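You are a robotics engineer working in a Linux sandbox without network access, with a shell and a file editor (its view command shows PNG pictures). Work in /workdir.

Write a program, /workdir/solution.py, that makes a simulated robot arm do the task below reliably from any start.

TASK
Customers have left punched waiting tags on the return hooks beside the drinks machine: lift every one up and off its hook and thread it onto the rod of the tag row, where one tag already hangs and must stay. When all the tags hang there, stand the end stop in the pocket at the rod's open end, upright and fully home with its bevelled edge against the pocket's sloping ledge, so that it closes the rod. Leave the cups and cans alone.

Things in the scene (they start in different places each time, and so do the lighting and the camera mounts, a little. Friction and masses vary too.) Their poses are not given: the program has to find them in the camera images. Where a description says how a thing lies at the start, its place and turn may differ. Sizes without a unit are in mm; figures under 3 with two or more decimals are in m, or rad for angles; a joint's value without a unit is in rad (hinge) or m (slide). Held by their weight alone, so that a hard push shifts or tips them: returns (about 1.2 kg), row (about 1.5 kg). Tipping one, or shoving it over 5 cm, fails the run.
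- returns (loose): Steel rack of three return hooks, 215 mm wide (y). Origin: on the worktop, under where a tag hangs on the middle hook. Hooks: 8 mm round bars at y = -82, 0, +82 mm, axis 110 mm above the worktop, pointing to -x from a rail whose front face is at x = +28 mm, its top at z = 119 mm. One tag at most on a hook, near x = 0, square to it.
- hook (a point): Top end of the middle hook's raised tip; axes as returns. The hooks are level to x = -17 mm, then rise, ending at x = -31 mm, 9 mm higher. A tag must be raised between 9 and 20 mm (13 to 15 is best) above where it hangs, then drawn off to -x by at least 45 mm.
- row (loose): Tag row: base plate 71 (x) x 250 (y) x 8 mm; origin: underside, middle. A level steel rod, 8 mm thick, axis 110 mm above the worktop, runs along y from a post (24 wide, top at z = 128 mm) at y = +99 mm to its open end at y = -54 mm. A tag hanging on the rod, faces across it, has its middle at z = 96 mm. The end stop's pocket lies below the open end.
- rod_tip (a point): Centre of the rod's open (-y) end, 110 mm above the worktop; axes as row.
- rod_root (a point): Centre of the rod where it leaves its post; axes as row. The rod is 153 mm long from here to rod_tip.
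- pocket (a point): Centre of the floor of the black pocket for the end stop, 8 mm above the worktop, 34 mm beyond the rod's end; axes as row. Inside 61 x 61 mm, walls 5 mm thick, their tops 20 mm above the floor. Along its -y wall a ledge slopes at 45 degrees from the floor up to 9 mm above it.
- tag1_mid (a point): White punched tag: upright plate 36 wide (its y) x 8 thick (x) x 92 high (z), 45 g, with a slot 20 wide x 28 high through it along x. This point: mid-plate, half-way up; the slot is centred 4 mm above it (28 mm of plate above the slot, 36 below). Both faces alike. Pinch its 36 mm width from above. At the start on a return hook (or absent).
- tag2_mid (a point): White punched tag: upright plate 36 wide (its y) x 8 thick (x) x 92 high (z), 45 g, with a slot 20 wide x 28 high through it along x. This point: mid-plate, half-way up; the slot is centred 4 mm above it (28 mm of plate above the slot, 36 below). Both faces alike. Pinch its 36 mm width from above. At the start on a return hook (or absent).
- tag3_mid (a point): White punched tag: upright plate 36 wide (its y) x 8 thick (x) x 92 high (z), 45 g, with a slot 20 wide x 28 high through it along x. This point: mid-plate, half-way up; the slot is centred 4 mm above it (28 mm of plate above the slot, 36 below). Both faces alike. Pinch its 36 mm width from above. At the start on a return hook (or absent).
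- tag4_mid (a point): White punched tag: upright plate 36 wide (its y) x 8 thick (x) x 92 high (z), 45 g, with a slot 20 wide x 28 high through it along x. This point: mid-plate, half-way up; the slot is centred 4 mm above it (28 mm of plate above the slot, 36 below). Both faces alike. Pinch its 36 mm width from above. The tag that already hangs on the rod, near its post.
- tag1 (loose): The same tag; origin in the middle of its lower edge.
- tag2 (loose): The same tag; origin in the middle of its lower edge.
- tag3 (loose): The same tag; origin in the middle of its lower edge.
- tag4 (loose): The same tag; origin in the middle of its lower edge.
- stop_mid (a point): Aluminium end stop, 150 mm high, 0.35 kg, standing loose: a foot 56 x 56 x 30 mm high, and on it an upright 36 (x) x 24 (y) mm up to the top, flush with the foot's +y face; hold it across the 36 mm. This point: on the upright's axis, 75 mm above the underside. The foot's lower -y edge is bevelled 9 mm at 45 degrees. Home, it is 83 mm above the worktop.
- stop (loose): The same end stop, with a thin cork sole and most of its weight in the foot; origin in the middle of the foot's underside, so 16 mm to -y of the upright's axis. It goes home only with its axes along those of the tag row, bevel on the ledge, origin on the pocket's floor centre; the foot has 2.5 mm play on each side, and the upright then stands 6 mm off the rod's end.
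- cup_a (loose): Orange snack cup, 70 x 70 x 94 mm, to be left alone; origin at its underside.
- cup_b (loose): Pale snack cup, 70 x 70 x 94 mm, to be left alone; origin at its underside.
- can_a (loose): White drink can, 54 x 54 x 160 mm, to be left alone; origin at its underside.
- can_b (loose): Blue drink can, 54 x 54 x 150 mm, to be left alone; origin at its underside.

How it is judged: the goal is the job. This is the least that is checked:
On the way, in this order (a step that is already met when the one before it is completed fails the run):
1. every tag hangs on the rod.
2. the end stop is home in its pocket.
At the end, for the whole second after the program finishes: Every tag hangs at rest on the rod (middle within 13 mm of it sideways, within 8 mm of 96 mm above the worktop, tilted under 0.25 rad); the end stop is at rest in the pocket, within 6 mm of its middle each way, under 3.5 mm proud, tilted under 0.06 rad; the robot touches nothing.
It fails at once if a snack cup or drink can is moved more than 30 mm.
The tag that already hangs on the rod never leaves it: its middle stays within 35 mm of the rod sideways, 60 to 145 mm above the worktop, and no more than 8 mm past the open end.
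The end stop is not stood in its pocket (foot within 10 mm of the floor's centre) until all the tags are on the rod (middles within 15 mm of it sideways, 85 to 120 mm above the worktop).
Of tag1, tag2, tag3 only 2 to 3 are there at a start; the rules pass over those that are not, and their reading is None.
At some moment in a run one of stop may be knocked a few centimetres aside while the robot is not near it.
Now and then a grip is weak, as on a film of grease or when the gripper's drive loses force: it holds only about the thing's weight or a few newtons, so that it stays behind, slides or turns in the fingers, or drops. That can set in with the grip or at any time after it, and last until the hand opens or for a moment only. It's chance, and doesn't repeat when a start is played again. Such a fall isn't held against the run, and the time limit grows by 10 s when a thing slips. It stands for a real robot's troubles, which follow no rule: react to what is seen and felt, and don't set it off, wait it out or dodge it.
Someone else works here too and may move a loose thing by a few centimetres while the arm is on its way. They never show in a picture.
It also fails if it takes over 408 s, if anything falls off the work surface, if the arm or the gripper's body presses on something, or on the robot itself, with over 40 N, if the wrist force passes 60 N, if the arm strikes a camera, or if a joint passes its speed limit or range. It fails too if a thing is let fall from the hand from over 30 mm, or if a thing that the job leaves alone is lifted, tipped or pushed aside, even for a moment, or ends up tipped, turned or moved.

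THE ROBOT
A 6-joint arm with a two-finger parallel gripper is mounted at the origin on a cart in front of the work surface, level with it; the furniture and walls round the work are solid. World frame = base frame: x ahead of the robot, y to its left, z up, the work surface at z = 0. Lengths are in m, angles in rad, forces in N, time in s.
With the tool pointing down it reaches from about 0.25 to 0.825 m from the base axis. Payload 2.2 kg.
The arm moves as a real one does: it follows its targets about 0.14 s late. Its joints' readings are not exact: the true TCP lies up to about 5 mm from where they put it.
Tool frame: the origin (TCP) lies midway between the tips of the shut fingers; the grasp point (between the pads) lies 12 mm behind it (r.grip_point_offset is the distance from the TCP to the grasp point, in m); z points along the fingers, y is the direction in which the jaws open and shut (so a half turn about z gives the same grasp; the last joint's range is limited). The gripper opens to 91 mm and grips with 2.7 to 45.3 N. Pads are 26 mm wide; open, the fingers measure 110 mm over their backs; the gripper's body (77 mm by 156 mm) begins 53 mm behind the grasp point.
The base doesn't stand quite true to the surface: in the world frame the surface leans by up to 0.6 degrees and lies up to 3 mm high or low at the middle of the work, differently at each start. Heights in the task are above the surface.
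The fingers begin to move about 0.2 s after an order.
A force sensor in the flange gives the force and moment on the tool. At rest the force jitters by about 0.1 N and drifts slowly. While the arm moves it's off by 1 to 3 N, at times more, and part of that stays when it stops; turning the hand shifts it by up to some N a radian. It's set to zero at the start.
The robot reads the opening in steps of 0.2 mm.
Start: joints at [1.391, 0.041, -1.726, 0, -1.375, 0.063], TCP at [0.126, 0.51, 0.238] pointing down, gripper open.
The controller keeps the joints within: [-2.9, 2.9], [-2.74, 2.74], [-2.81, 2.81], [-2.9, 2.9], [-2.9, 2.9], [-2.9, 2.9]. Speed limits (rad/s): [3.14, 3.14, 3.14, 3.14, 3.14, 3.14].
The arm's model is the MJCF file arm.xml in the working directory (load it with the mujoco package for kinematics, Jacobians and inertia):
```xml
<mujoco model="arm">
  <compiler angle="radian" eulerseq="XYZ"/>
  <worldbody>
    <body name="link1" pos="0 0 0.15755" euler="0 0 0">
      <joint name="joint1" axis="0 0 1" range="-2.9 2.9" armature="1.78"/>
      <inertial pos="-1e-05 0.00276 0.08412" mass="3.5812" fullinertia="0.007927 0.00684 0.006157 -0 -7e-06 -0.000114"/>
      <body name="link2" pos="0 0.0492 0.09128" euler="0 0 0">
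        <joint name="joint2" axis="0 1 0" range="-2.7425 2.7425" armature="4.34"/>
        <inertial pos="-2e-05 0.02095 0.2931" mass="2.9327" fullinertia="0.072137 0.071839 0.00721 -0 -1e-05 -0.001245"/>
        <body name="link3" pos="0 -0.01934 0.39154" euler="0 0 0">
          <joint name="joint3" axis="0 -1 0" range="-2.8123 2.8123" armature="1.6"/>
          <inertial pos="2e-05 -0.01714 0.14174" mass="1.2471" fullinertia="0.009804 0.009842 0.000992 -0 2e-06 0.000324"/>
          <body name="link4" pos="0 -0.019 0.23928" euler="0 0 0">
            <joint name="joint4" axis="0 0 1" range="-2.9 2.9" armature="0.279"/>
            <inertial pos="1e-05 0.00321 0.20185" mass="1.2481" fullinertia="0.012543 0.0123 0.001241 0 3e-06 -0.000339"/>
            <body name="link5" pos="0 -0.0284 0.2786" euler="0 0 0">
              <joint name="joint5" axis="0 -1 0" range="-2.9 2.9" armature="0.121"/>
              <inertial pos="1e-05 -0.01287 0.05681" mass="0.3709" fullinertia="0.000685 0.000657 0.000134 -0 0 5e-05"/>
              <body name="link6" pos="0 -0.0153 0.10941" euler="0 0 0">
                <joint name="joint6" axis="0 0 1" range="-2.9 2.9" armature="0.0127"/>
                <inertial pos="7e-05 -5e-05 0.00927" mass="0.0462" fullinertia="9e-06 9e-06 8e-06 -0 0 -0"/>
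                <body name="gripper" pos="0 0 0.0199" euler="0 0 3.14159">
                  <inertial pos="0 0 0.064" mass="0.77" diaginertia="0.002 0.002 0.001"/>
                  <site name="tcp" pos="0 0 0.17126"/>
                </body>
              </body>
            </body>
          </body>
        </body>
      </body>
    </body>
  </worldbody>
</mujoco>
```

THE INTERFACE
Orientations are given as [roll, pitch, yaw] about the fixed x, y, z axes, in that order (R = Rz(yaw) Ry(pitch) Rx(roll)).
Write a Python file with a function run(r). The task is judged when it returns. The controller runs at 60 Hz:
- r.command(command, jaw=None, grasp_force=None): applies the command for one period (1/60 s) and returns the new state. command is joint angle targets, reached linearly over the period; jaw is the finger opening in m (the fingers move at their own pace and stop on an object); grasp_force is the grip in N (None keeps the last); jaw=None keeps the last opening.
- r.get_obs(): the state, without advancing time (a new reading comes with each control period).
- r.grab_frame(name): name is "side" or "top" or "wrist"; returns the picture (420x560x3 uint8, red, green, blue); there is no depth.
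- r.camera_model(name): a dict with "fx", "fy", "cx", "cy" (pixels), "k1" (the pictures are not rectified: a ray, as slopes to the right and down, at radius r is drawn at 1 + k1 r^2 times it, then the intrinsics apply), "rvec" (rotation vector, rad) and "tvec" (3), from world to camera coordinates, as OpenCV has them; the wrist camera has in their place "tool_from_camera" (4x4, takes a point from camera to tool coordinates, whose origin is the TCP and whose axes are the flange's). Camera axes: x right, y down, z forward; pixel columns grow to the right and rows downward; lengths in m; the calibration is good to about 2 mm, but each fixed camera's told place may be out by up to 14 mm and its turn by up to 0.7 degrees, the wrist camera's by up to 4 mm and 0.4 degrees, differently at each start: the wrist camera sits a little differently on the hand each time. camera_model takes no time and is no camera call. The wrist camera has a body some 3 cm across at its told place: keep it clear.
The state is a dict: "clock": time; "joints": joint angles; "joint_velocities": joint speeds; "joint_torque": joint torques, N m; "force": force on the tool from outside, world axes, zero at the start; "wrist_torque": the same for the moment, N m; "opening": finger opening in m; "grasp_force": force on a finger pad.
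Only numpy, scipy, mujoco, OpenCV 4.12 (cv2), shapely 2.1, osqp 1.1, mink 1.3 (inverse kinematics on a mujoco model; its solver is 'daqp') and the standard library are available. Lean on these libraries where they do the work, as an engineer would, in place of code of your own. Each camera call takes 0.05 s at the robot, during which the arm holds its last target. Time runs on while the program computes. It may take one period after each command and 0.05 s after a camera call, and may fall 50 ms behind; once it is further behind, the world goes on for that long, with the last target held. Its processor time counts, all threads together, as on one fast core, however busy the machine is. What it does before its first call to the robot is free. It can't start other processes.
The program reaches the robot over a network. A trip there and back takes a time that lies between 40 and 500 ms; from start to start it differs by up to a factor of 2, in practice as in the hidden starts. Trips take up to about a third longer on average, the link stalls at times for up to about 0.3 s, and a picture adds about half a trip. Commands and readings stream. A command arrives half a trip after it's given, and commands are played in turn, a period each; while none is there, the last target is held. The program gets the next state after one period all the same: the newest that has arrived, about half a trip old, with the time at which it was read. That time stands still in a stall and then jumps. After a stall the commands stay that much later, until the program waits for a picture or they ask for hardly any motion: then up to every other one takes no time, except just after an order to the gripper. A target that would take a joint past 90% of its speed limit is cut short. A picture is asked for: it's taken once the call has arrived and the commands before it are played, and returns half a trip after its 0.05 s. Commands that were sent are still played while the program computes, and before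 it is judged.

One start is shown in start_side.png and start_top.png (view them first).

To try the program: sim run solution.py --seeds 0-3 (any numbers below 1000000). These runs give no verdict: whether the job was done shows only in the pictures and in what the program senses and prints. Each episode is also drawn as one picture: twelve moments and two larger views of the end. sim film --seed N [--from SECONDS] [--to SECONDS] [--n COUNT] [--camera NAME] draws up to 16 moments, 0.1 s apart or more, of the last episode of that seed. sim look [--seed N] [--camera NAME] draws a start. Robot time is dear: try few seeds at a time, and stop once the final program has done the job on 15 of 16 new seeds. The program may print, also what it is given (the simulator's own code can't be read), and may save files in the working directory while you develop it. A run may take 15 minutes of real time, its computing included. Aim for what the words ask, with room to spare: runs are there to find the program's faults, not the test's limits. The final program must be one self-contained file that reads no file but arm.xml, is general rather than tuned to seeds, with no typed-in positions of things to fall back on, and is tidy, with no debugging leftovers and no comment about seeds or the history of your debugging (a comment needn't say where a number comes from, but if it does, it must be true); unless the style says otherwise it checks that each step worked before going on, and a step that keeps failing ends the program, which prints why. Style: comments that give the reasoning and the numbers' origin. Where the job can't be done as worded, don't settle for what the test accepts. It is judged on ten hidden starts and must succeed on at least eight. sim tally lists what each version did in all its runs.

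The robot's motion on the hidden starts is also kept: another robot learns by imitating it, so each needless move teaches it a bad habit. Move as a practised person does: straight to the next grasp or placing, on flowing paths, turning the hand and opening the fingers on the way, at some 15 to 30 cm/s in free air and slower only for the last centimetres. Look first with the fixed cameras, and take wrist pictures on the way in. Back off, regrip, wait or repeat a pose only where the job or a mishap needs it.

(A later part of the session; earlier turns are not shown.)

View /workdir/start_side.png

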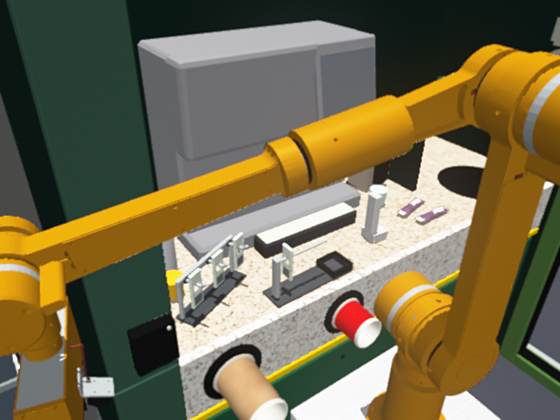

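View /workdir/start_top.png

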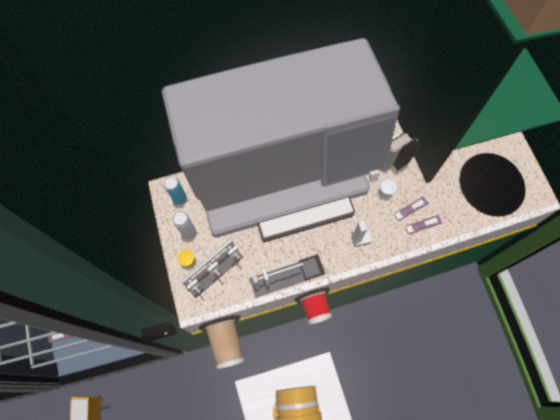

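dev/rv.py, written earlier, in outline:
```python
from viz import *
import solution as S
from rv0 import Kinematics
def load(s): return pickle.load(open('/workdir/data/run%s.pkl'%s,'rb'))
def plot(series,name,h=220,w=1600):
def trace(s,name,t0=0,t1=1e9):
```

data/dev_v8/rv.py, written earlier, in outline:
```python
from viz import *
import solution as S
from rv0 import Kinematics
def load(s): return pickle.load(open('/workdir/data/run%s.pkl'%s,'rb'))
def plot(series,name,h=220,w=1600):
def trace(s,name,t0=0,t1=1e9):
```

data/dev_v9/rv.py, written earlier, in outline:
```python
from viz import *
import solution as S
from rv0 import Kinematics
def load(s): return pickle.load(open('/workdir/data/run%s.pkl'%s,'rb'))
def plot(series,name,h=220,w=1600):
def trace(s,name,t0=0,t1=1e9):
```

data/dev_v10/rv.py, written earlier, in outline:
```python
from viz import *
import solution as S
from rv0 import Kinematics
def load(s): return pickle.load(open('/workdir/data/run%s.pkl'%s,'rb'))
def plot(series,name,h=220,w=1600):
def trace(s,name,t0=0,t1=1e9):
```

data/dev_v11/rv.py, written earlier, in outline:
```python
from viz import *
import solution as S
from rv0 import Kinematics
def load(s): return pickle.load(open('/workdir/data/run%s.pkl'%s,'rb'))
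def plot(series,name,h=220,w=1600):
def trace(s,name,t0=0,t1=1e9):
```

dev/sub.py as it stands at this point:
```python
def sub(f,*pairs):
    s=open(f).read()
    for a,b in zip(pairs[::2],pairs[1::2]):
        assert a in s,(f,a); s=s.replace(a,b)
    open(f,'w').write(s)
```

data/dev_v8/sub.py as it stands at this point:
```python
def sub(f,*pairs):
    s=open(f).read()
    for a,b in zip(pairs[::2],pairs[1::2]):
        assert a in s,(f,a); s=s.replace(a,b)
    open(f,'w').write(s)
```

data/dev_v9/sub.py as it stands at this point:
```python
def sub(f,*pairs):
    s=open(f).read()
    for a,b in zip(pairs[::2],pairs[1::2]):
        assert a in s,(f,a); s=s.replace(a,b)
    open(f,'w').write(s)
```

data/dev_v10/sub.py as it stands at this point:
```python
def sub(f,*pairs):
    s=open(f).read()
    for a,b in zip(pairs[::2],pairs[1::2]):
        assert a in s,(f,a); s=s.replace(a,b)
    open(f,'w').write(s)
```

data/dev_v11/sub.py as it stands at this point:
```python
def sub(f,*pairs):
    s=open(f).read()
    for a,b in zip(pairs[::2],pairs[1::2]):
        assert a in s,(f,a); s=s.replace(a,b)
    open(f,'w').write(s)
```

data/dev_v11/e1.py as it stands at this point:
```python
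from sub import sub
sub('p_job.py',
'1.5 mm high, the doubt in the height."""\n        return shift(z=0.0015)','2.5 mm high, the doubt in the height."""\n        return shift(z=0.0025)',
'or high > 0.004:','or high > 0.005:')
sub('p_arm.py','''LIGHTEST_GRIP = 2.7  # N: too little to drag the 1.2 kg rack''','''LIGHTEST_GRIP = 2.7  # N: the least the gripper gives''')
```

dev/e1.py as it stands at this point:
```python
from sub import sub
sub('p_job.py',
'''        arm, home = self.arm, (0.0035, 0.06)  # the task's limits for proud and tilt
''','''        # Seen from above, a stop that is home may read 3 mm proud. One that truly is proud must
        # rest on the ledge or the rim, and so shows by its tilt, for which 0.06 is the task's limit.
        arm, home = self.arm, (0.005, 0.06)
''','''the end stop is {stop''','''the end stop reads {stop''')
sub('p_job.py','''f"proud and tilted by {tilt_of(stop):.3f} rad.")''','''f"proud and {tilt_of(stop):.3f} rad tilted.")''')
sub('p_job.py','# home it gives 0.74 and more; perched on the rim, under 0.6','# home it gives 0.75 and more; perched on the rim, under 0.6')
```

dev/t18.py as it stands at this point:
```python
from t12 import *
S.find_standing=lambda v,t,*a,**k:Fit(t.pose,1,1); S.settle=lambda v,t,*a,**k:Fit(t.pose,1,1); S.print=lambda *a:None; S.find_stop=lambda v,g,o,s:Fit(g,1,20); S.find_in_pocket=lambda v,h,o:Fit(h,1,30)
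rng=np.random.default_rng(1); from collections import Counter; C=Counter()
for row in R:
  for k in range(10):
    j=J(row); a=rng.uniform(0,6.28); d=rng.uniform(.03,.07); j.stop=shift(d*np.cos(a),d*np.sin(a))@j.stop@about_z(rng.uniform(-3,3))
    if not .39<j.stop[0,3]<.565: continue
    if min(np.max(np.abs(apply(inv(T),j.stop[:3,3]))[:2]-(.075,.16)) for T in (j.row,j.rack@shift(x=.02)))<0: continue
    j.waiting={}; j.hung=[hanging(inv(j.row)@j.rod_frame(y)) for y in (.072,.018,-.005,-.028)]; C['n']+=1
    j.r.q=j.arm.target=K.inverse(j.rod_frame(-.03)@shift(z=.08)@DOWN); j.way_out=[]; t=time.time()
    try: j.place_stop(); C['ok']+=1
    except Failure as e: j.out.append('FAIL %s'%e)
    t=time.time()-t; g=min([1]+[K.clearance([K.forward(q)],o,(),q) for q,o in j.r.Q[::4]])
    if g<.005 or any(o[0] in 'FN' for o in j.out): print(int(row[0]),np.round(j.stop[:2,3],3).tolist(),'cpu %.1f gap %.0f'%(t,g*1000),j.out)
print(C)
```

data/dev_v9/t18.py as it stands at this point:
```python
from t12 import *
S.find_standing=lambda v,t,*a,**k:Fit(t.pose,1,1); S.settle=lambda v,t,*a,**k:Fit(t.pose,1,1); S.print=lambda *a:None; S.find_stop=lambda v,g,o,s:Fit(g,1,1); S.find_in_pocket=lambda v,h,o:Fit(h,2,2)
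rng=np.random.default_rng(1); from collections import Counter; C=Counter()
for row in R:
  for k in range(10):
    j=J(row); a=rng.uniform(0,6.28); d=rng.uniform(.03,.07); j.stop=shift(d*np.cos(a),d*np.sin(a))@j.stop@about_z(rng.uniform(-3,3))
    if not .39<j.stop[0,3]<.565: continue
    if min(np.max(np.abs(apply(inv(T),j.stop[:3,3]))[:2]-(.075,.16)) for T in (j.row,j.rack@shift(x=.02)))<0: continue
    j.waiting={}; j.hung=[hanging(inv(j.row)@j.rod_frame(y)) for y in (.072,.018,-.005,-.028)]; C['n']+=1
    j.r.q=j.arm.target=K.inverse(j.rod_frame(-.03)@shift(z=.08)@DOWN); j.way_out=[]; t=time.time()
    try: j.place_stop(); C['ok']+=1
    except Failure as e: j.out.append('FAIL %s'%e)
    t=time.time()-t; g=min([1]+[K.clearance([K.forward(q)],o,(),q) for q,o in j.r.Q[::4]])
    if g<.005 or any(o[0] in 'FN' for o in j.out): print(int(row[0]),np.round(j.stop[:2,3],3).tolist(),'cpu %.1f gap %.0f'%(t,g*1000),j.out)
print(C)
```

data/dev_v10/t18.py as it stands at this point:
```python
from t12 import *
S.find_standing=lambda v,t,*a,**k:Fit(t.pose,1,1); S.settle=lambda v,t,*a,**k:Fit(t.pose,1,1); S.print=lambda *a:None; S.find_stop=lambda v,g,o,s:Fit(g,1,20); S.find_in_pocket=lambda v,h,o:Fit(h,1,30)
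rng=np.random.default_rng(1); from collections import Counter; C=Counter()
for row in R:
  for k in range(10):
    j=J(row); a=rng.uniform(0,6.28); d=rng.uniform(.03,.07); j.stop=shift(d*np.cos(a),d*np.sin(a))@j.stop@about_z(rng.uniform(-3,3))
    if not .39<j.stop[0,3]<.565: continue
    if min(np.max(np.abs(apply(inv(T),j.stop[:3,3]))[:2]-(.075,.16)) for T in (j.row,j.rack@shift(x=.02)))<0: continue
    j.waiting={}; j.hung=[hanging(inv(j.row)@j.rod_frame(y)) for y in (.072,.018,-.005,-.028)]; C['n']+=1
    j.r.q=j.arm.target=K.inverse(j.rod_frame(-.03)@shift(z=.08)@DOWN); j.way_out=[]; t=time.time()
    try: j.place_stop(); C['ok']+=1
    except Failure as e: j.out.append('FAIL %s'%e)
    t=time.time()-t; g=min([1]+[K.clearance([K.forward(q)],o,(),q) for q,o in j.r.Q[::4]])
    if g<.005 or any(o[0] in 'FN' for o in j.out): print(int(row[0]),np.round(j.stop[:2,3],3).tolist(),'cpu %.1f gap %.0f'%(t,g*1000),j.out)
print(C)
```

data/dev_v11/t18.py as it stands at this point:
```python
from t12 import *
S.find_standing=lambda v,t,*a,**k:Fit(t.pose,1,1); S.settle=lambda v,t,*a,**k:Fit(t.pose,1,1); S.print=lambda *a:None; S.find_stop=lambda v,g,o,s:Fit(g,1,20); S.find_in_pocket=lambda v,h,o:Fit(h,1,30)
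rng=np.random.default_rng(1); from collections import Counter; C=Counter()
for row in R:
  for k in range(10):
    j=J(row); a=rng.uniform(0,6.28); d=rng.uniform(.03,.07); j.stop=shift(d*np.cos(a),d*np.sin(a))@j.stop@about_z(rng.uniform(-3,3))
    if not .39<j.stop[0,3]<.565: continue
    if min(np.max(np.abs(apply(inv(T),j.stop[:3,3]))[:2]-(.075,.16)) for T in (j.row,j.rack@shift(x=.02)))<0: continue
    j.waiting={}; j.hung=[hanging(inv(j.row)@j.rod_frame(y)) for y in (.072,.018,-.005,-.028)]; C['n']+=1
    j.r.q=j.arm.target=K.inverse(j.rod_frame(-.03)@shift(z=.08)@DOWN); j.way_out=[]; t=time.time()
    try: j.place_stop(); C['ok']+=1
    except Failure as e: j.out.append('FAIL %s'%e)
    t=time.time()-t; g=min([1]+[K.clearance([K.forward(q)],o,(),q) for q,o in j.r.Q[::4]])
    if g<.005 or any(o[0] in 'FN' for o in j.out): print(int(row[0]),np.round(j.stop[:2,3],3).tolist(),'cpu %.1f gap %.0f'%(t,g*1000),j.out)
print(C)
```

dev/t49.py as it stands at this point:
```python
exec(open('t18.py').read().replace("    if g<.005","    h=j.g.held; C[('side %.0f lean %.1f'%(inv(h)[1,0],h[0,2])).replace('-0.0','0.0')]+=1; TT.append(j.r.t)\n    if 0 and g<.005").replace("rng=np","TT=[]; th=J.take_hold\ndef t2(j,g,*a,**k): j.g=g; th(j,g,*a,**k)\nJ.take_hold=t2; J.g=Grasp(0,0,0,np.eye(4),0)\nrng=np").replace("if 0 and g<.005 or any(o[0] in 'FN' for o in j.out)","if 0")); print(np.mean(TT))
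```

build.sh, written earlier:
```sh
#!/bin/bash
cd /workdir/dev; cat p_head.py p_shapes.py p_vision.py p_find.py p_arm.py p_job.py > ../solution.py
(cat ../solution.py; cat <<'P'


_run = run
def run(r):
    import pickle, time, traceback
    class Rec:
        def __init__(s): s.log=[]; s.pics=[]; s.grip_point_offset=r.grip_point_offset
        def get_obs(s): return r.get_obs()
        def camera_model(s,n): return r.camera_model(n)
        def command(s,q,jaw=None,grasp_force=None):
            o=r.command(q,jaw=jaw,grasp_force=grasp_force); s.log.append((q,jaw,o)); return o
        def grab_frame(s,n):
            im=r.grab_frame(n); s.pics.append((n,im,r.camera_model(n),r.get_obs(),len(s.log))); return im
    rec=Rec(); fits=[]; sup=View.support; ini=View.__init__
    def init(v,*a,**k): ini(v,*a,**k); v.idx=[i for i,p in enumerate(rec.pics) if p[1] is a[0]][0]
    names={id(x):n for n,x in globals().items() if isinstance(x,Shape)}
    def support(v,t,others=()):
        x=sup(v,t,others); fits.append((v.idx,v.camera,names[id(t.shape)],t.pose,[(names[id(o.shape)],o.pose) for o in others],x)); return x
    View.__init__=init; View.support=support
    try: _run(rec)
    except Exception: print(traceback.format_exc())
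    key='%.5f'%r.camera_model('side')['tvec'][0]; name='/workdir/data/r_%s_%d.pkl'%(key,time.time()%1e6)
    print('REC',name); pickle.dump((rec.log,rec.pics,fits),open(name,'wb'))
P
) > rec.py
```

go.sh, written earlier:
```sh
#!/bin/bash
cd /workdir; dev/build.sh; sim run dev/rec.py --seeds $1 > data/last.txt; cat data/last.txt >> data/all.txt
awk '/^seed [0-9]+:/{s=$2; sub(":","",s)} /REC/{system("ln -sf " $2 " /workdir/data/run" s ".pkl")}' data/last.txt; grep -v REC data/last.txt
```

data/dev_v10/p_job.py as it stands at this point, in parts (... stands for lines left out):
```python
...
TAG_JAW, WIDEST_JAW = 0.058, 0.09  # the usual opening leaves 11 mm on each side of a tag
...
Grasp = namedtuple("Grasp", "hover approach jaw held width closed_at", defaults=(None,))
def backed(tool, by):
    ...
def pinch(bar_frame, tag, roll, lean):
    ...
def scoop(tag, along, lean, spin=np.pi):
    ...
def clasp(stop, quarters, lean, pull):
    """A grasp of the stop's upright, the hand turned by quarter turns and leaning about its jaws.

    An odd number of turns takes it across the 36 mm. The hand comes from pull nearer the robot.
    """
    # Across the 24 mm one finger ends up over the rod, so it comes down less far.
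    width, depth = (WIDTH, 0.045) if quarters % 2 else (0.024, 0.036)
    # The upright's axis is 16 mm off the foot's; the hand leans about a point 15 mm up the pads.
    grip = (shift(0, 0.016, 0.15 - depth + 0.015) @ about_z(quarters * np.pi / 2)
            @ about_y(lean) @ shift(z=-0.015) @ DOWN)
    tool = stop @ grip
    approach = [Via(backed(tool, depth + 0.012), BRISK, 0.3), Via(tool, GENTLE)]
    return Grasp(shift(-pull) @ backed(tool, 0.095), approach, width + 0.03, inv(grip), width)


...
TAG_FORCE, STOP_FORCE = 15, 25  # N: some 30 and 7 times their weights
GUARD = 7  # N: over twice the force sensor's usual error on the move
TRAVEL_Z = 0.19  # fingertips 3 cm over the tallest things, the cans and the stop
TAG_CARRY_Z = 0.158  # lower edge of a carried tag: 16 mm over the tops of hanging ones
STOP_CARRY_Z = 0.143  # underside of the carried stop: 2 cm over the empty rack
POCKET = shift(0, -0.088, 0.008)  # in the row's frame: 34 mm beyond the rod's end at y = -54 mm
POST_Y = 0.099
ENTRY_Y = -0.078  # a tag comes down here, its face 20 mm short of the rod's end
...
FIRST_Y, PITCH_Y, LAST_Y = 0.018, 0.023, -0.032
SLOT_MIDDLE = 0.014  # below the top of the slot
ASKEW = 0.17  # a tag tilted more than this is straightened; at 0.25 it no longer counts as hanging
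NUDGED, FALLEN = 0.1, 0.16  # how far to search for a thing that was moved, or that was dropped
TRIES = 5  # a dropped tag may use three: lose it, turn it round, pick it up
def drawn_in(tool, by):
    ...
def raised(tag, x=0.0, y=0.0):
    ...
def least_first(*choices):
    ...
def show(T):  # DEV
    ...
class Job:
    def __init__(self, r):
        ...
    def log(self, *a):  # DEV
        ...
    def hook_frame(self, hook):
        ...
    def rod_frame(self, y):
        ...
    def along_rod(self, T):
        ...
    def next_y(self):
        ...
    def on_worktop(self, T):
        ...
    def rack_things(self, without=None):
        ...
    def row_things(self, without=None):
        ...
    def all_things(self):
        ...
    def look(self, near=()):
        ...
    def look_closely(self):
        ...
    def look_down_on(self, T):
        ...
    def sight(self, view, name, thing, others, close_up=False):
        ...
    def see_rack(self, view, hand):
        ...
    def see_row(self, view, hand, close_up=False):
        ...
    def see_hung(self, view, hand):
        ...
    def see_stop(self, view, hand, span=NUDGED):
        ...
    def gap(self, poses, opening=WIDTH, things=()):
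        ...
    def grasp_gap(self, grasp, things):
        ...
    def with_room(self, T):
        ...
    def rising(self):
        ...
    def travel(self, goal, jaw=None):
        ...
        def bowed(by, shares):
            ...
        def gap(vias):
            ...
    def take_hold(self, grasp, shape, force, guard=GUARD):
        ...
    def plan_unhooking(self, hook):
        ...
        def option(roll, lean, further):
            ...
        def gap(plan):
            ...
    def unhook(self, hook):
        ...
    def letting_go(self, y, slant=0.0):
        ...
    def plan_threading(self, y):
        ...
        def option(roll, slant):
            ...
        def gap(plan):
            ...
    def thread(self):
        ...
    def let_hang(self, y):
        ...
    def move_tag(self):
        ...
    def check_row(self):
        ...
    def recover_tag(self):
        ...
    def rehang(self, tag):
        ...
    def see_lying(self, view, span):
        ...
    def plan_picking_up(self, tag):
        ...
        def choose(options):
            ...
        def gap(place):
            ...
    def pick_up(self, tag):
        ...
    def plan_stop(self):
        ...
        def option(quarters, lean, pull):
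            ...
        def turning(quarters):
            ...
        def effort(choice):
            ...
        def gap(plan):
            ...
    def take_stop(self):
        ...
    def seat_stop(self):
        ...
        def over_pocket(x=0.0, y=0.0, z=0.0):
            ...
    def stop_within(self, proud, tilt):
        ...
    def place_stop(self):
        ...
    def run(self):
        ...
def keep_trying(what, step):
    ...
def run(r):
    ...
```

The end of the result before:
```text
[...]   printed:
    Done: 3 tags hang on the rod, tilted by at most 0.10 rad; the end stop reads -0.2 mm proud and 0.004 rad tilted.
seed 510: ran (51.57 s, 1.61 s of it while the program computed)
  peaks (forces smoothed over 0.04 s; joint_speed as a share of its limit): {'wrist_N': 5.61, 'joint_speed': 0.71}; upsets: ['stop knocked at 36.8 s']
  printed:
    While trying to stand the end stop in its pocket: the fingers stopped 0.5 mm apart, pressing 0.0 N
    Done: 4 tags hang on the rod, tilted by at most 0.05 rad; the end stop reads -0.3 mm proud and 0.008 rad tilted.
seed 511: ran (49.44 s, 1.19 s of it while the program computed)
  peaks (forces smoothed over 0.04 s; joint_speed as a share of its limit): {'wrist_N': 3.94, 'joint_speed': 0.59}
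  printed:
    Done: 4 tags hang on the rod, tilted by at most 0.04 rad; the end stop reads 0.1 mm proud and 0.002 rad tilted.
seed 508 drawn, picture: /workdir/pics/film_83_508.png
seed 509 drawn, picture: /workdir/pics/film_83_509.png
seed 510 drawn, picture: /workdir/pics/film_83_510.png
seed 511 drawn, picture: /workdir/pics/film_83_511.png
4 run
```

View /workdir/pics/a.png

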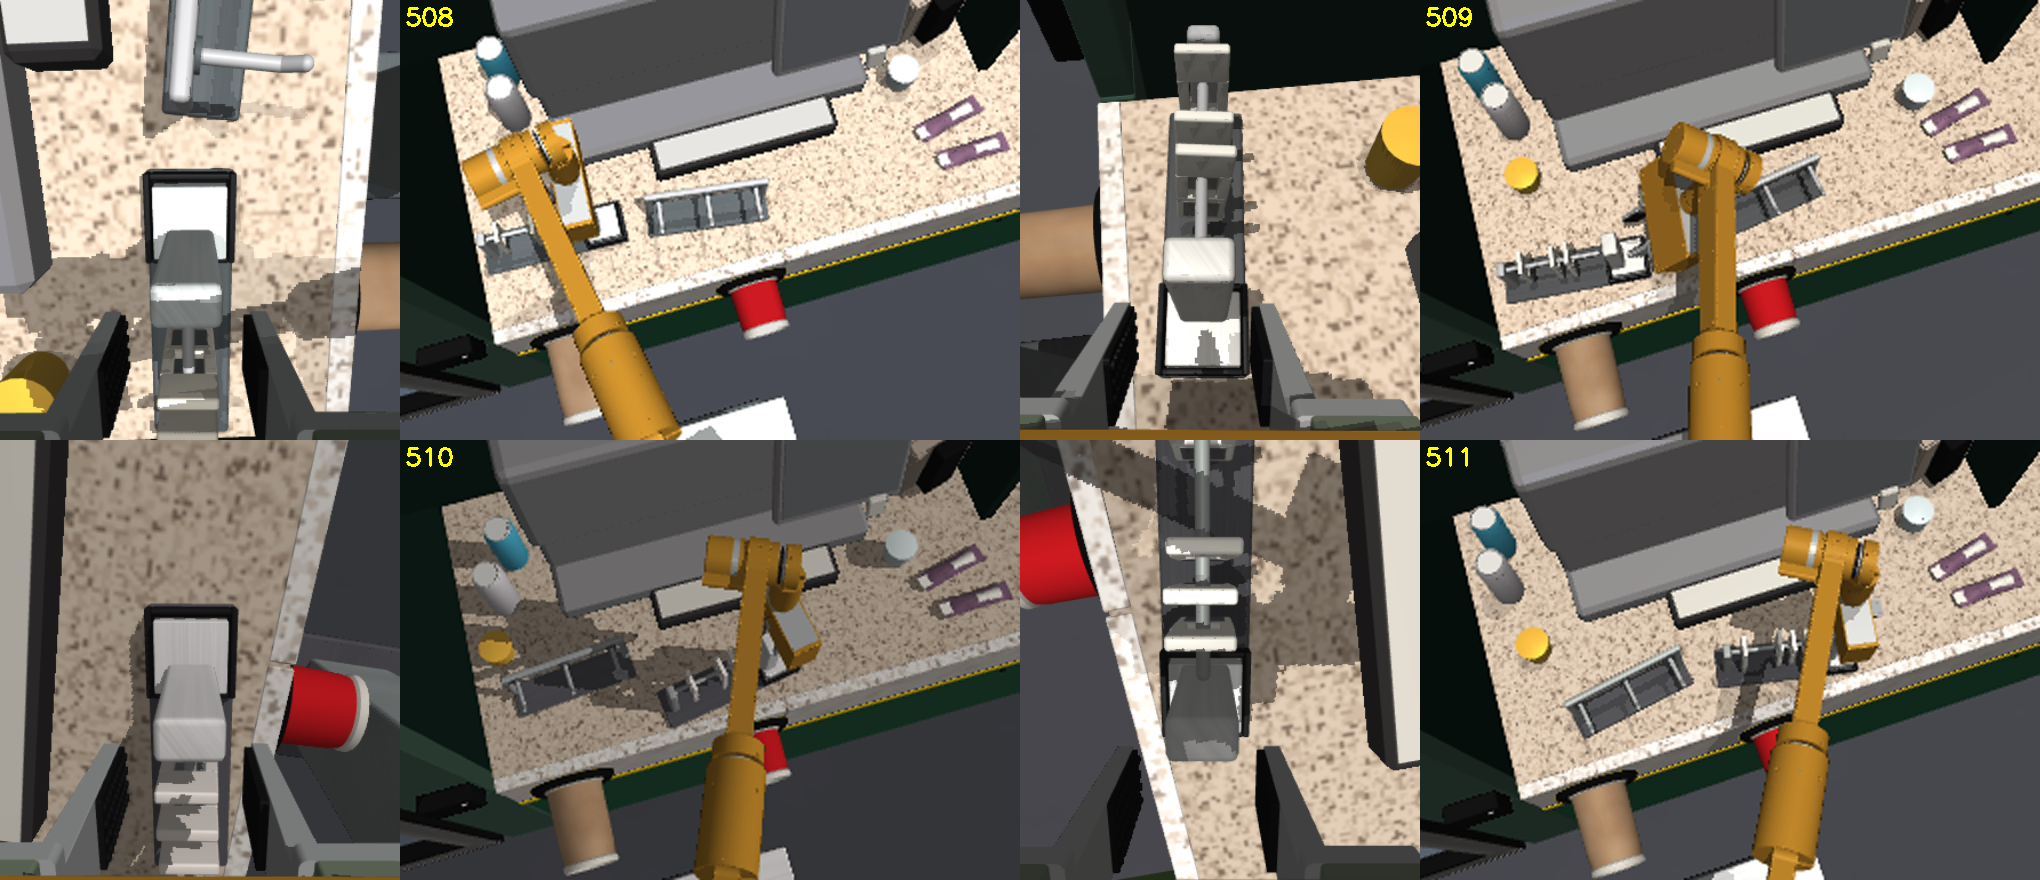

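```bash
cd /workdir && sim film --seed 508 --from 26.5 --to 29.5 --n 16 --camera wrist; sim film --seed 510 --from 35.4 --to 38.4 --n 16 --camera wrist; sim film --seed 501 --from 34.8 --to 39.3 --n 16 --camera wrist; cd dev; cat > t50.py <<'E'
from rv import *
import re,os
txt=open('../data/all.txt').read()
for blk in re.split(r'\n(?=seed \d+: )',txt):
    m=re.search(r'REC (\S+)',blk); st=re.search(r'stop \[([^\]]*)\] \[([^\]]*)\]',blk)
    ups=re.findall(r"stop (was moved \d+ mm|knocked) at ([\d.]+) s",blk)
    if not(m and ups and st and os.path.exists(m[1])): continue
    log=pickle.load(open(m[1],'rb'))[0]; t=np.array([l[2]['clock'] for l in log]); p0=np.array(st[1].split(),float)[:3]/1000
    P=np.array([A.forward(l[2]['joints'])[:3,3] for l in log]); D=np.linalg.norm(P-p0-(0,0,.075),axis=1)
    for kind,tt in ups:
        k=np.searchsorted(t,float(tt)); 
        if k<len(t): print(blk[:9],kind,tt,'rel',np.round(P[k]-p0,3),'d mid %.3f'%D[k],'min before %.3f'%D[:max(1,k-12)].min(),'rate %.2f'%((D[k]-D[k-10])/(t[k]-t[k-10]+1e-6)))
E
python t50.py
```

```text
picture: /workdir/pics/part_14_508.png
picture: /workdir/pics/part_15_510.png
picture: /workdir/pics/part_16_501.png
seed 102: was moved 26 mm 9.6 rel [0.01 0.13 0.21] d mid 0.185 min before 0.228 rate -0.05
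seed 102: was moved 26 mm 9.6 rel [0.01 0.13 0.21] d mid 0.185 min before 0.227 rate -0.05
seed 111: knocked 26.1 rel [0.02 0.27 0.12] d mid 0.271 min before 0.208 rate -0.00
seed 111: knocked 26.1 rel [0.02 0.27 0.13] d mid 0.272 min before 0.209 rate 0.00
seed 121: was moved 15 mm 22.2 rel [-0.07  0.17  0.13] d mid 0.188 min before 0.190 rate -0.05
seed 3: r was moved 25 mm 4.8 rel [-0.09  0.22  0.2 ] d mid 0.265 min before 0.322 rate -0.24
seed 114: knocked 55.1 rel [0.07 0.4  0.21] d mid 0.426 min before 0.093 rate -0.00
seed 125: was moved 32 mm 10.1 rel [0.02 0.16 0.19] d mid 0.197 min before 0.211 rate -0.07
seed 126: was moved 18 mm 6.1 rel [-0.03  0.13  0.18] d mid 0.169 min before 0.174 rate -0.02
seed 126: knocked 11.9 rel [0.03 0.44 0.11] d mid 0.439 min before 0.137 rate 0.10
seed 126: was moved 18 mm 6.1 rel [-0.03  0.13  0.18] d mid 0.169 min before 0.174 rate -0.02
seed 126: knocked 11.9 rel [0.03 0.44 0.11] d mid 0.439 min before 0.137 rate 0.10
seed 202: knocked 22.6 rel [0.03 0.2  0.1 ] d mid 0.206 min before 0.146 rate 0.02
seed 203: was moved 23 mm 11.7 rel [0.04 0.14 0.12] d mid 0.157 min before 0.165 rate -0.03
seed 203: knocked 27.4 rel [0.11 0.56 0.19] d mid 0.577 min before 0.153 rate 0.06
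seed 321: knocked 20.8 rel [0.02 0.32 0.19] d mid 0.346 min before 0.079 rate -0.25
seed 403: was moved 28 mm 12.6 rel [0.   0.13 0.21] d mid 0.189 min before 0.196 rate -0.04
seed 403: knocked 23.3 rel [0.07 0.47 0.22] d mid 0.497 min before 0.144 rate -0.26
seed 403: was moved 28 mm 12.7 rel [0.01 0.13 0.2 ] d mid 0.180 min before 0.195 rate -0.09
seed 403: knocked 23.3 rel [0.07 0.49 0.22] d mid 0.519 min before 0.144 rate -0.26
seed 500: was moved 22 mm 28.6 rel [-0.02  0.04  0.2 ] d mid 0.132 min before 0.156 rate -0.11
```

View /workdir/pics/part_14_508.png

View /workdir/pics/part_15_510.png

View /workdir/pics/part_16_501.png

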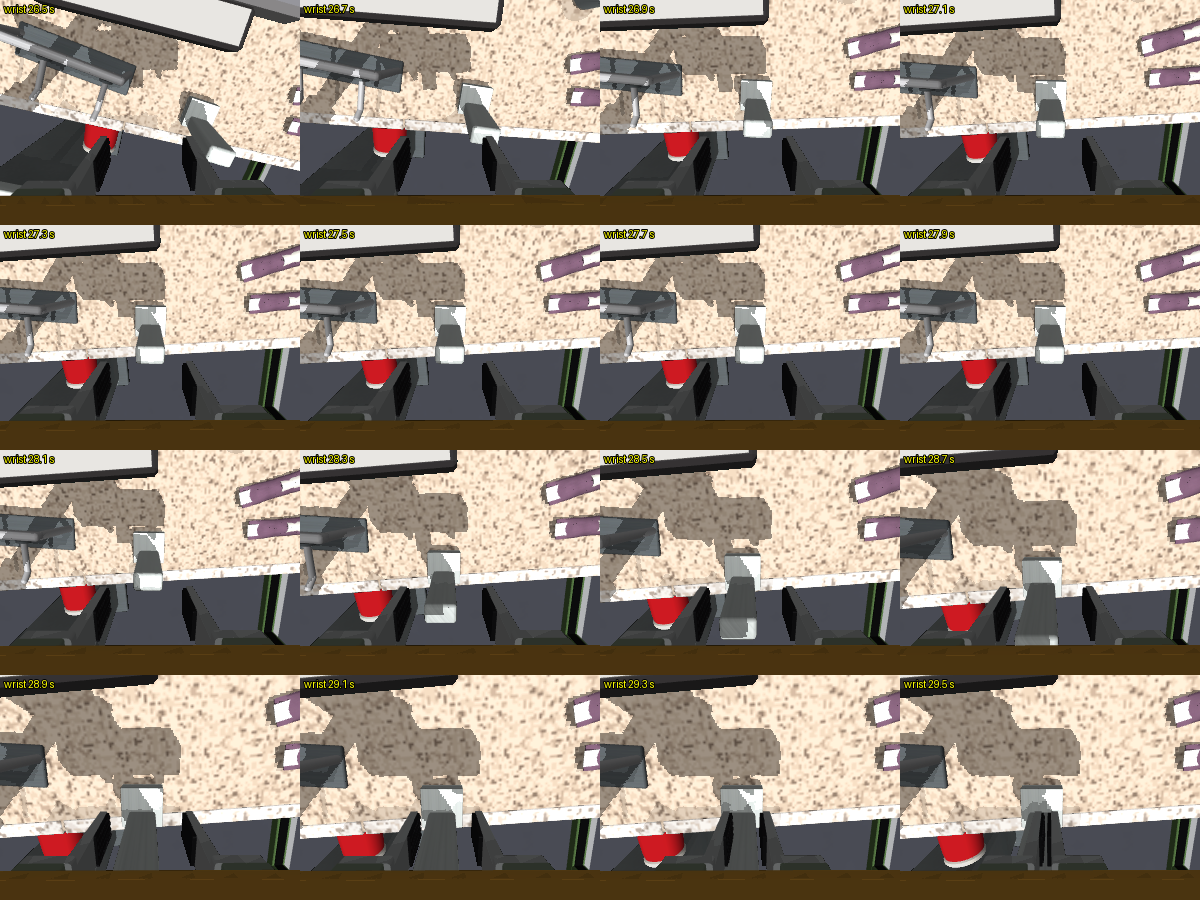

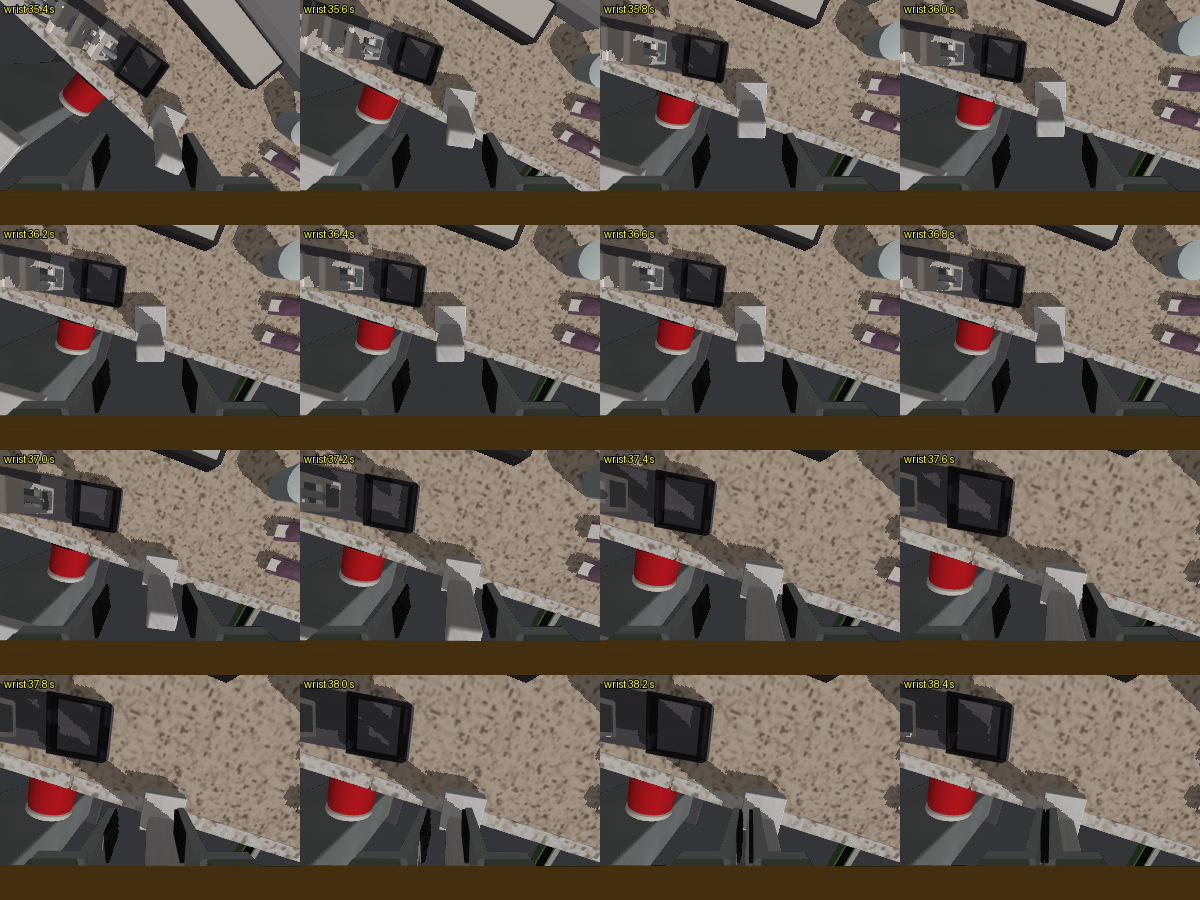

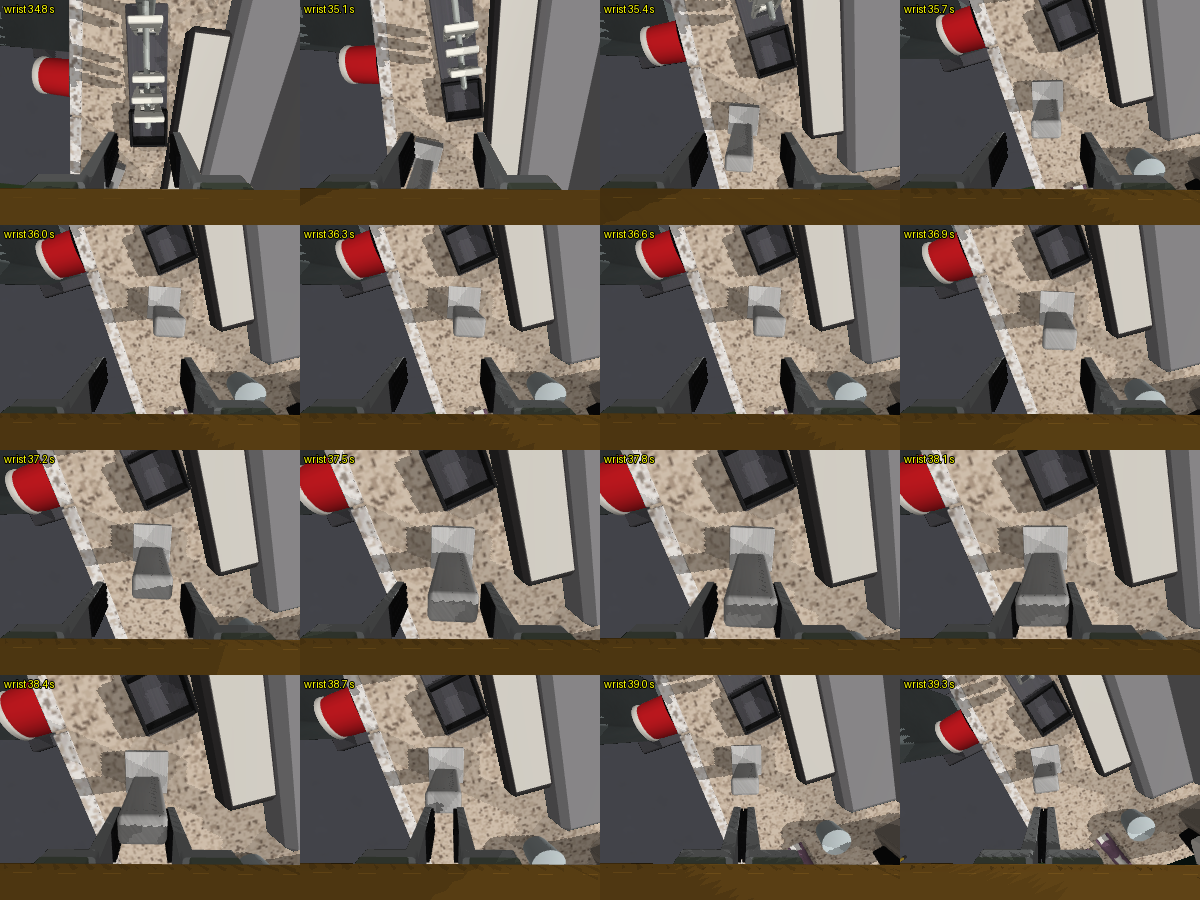

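```bash
cd /workdir/dev && cp -r /workdir/dev /workdir/data/dev_v12 && cat > e1.py <<'E'
from sub import sub
sub('p_job.py',
'''    approach = [Via(backed(tool, depth + 0.012), BRISK, 0.3), Via(tool, GENTLE)]
    return Grasp(shift(-pull) @ backed(tool, 0.095), approach, width + 0.03, inv(grip), width)
''','''    # The stop may be moved while the hand is on its way, and a finger could then land on its top.
    # So the look comes last thing, with the fingers' corners (13 mm off the axis) 18 mm over it.
    over = backed(tool, (depth + 0.003 + 0.013 * abs(np.sin(lean))) / np.cos(lean) + 0.015)
    approach = [Via(over, BRISK, 0.3), Via(tool, GENTLE)]
    return Grasp(shift(-pull) @ over, approach, width + 0.03, inv(grip), width)
''')
E
python e1.py; cd ..; dev/build.sh; cd dev; python - <<'E'
from rv import *
for q in (0,1):
  for l in (0,.2,.6):
    g=clasp(np.eye(4),q,l,0); print(q,l,apply(g.hover,grid((-.013,.013),[0],[0]))[:,2].min())
E
python t18.py | grep "FAIL\|Counter\|gap [0-4] "; python t49.py; python t12.py | grep -c FAIL;
```

```text
0 0 0.168
0 0.2 0.168
0 0.6 0.168
1 0 0.16799999999999998
1 0.2 0.168
1 0.6 0.168
109 [0.545, -0.368] cpu 0.2 gap 1000 ['FAIL no room to pick up the end stop']
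110 [0.465, 0.036] cpu 0.5 gap 4 ['stop lean 0.60']
111 [0.527, -0.267] cpu 0.5 gap 3 []
111 [0.534, -0.484] cpu 0.2 gap 1000 ['FAIL no room to pick up the end stop']
118 [0.495, 0.054] cpu 0.5 gap 4 ['stop lean 0.20']
138 [0.478, -0.31] cpu 0.5 gap 4 ['stop lean 0.40', 'NARROW']
Counter({'n': 415, 'ok': 413})
Counter({'n': 415, 'ok': 413, 'side -1 lean 0.0': 183, 'side 1 lean 0.0': 130, 'side -1 lean 0.2': 22, 'side -1 lean -0.2': 20, 'side -1 lean -0.6': 15, 'side -1 lean -0.4': 14, 'side -0 lean 0.4': 9, 'side 1 lean -0.2': 5, 'side 1 lean -0.4': 3, 'side 1 lean 0.2': 3, 'side 0 lean 0.2': 2, 'side 0 lean 0.0': 2, 'side 0 lean -0.4': 2, 'side 0 lean 0.6': 1, 'side 1 lean 0.4': 1, 'side 0 lean -0.2': 1, 'side -0 lean 0.0': 1, 'side -0 lean 0.2': 1})
9.250401606425745
0
```

```bash
cd /workdir && dev/go.sh 508,111,203 | grep -v "hung\|hook" | awk '/^seed/||/peaks/||/While/{print;p=0} / stop \[/{p=1} p'; cd dev; python - <<'E'
from rv import *
ims=[]
for s in (508,111,203):
    log,pics,fits=load(s); i=min(x[0] for x in fits if x[2]=='STOP' and pics[x[0]][0]=='wrist'); sheet(s,'../pics/b.png',[i],1,1); ims.append(cv2.imread('../pics/b.png'))
cv2.imwrite('../pics/a.png',np.hstack(ims))
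E
```

View /workdir/pics/a.png

```text
seed 508: ran (39.17 s, 1.02 s of it while the program computed)
  peaks (forces smoothed over 0.04 s; joint_speed as a share of its limit): {'wrist_N': 5.47, 'joint_speed': 0.51}; upsets: ['stop was moved 34 mm at 26.5 s']
    27.3 stop [ 444.4 -368.7    1.    -0.     0.  1515.9] [ 410.2 -363.4   -1.7    1.    10.5 1499.6] 0.9 30.2
    27.3 grasp [ 395.1 -361.6  103.4   -6.1    7.4  -71.2] 0.066
    32.4   held [ 0.3  0.5  0.7  3.  -3.   2.7] 0.9 24.9 0.036 [-0.6  0.4 -3.7]
    32.4 row [514.5 151.4  -1.4   3.3 -17.1 -24.9] 0.9
    34.3   held [-0.  -0.7  0.3 -7.   0.1 -0.1] 0.91 12.0 0.036 [-0.5  0.9 -4.1]
    34.3 row [515.  148.7  -1.1   3.2 -17.1 -24.1] 0.92
    34.3   stop in pocket [-0.7  1.1 28.1 -6.5 -0.  -1. ]
    35.8   held [-0.  -0.   0.2 -1.8  0.2 -0.8] 0.95 11.9 0.036 [-1.5  1.6 -0.5]
    35.8 row [515.  149.1  -1.    3.  -17.  -24.1] 0.94
    35.8   stop in pocket [-0.  -0.5  1.4 -1.3  0.1 -1.1]
    37.7 row [514.6 149.   -0.7   3.2 -14.7 -24.7] 0.84
    37.7 seated 0.87
    37.7   stop at rest [-0.  -0.  -0.2 -5.9  6.9  4.4]
    Done: 3 tags hang on the rod, tilted by at most 0.01 rad; the end stop reads -0.2 mm proud and 0.009 rad tilted.
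seed 111: ran (44.42 s, 1.68 s of it while the program computed)
  peaks (forces smoothed over 0.04 s; joint_speed as a share of its limit): {'wrist_N': 4.32, 'joint_speed': 0.53}; upsets: ['stop knocked at 26.1 s']
    29.7 stop [ 484.6 -456.8    5.6   -0.    -0.  -447.9] [ 541.4 -419.9    6.5   -2.8   -6.8 -359.5] 0.95 19.2
    29.7 grasp [ 551.8 -406.5  121.7 -563.3  104.5 2730.5] 0.054
    37.3   held [ 2.1 -0.6  0.1 -4.4 -3.6  1.9] 0.62 24.9 0.024 [-2.4  0.9 -2.8]
    37.3 row [ 505.  -183.1    5.8   -7.4   -4.2  197.1] 0.78
    39.2   held [ 0.1  0.4  0.2  2.2 -1.6 -3.9] 0.79 12.0 0.024 [-1.9  1.2 -3.3]
    39.2 row [ 505.5 -183.1    5.5   -8.4   -3.4  195.2] 0.74
    39.2   stop in pocket [-0.3 -0.6 28.4  3.2 -2.5 -2.1]
    40.9   held [-0.5  0.1  0.3  0.6  3.3 -0.8] 0.82 12.0 0.024 [-2.2  0.9 -3. ]
    40.9 row [ 506.1 -183.     4.9   -8.6   -0.6  194. ] 0.77
    40.9   stop in pocket [-0.9  0.2  1.8  0.5  0.5  0.6]
    42.9 row [ 505.3 -182.9    6.   -10.1   -2.9  197.8] 0.72
    42.9 seated 0.77
    42.9   stop at rest [-1.6  0.7 -0.7  3.2  5.5 11. ]
    Done: 3 tags hang on the rod, tilted by at most 0.04 rad; the end stop reads -0.7 mm proud and 0.006 rad tilted.
seed 203: ran (51.59 s, 1.57 s of it while the program computed)
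  peaks (forces smoothed over 0.04 s; joint_speed as a share of its limit): {'wrist_N': 4.38, 'joint_speed': 0.72}; upsets: ['stop was moved 23 mm at 11.7 s', 'stop knocked at 27.4 s']
    39.3 stop [ 439.3 -407.     4.7   -0.     0.  1705.4] [ 459.3 -349.     2.   -24.8   -5.1 1713.5] 0.77 18.6
    39.3 grasp [ 444.3 -349.7  107.1    2.  -218.3  143.6] 0.066
    44.4   held [-0.3 -0.   3.4  2.2  1.8 -1.6] 0.79 25.0 0.036 [ 1.9  1.6 -4.1]
    44.4 row [ 479.  -192.8    4.1   -0.7  -11.3  -17.8] 0.88
    46.5   held [-0.  -0.3  0.1 -1.8  0.1 -0. ] 0.96 12.0 0.036 [ 1.6  2.  -2.9]
    46.5 row [ 478.3 -192.5    4.4   -0.4  -11.3  -18.6] 0.79
    46.5   stop in pocket [ 0.8 -1.6 27.9 -2.3 -0.   0.7]
    48.1   held [-0.  -0.   0.1 -0.3  0.2  0.2] 0.96 12.0 0.036 [ 1.3  2.  -3.4]
    48.1 row [ 478.1 -192.3    4.4    0.2  -11.4  -18.1] 0.78
    48.1   stop in pocket [ 0.2 -0.1  1.1 -0.9  0.2 -0.2]
    50.1 row [ 478.3 -192.5    4.5    0.2  -10.8  -20. ] 0.82
    50.1 seated 0.88
    50.1   stop at rest [-0.1  0.3  0.8 -0.6  2.5  3.9]
    Done: 4 tags hang on the rod, tilted by at most 0.03 rad; the end stop reads 0.8 mm proud and 0.003 rad tilted.
seed 111 drawn, picture: /workdir/pics/film_86_111.png
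seed 203 drawn, picture: /workdir/pics/film_86_203.png
seed 508 drawn, picture: /workdir/pics/film_86_508.png
```

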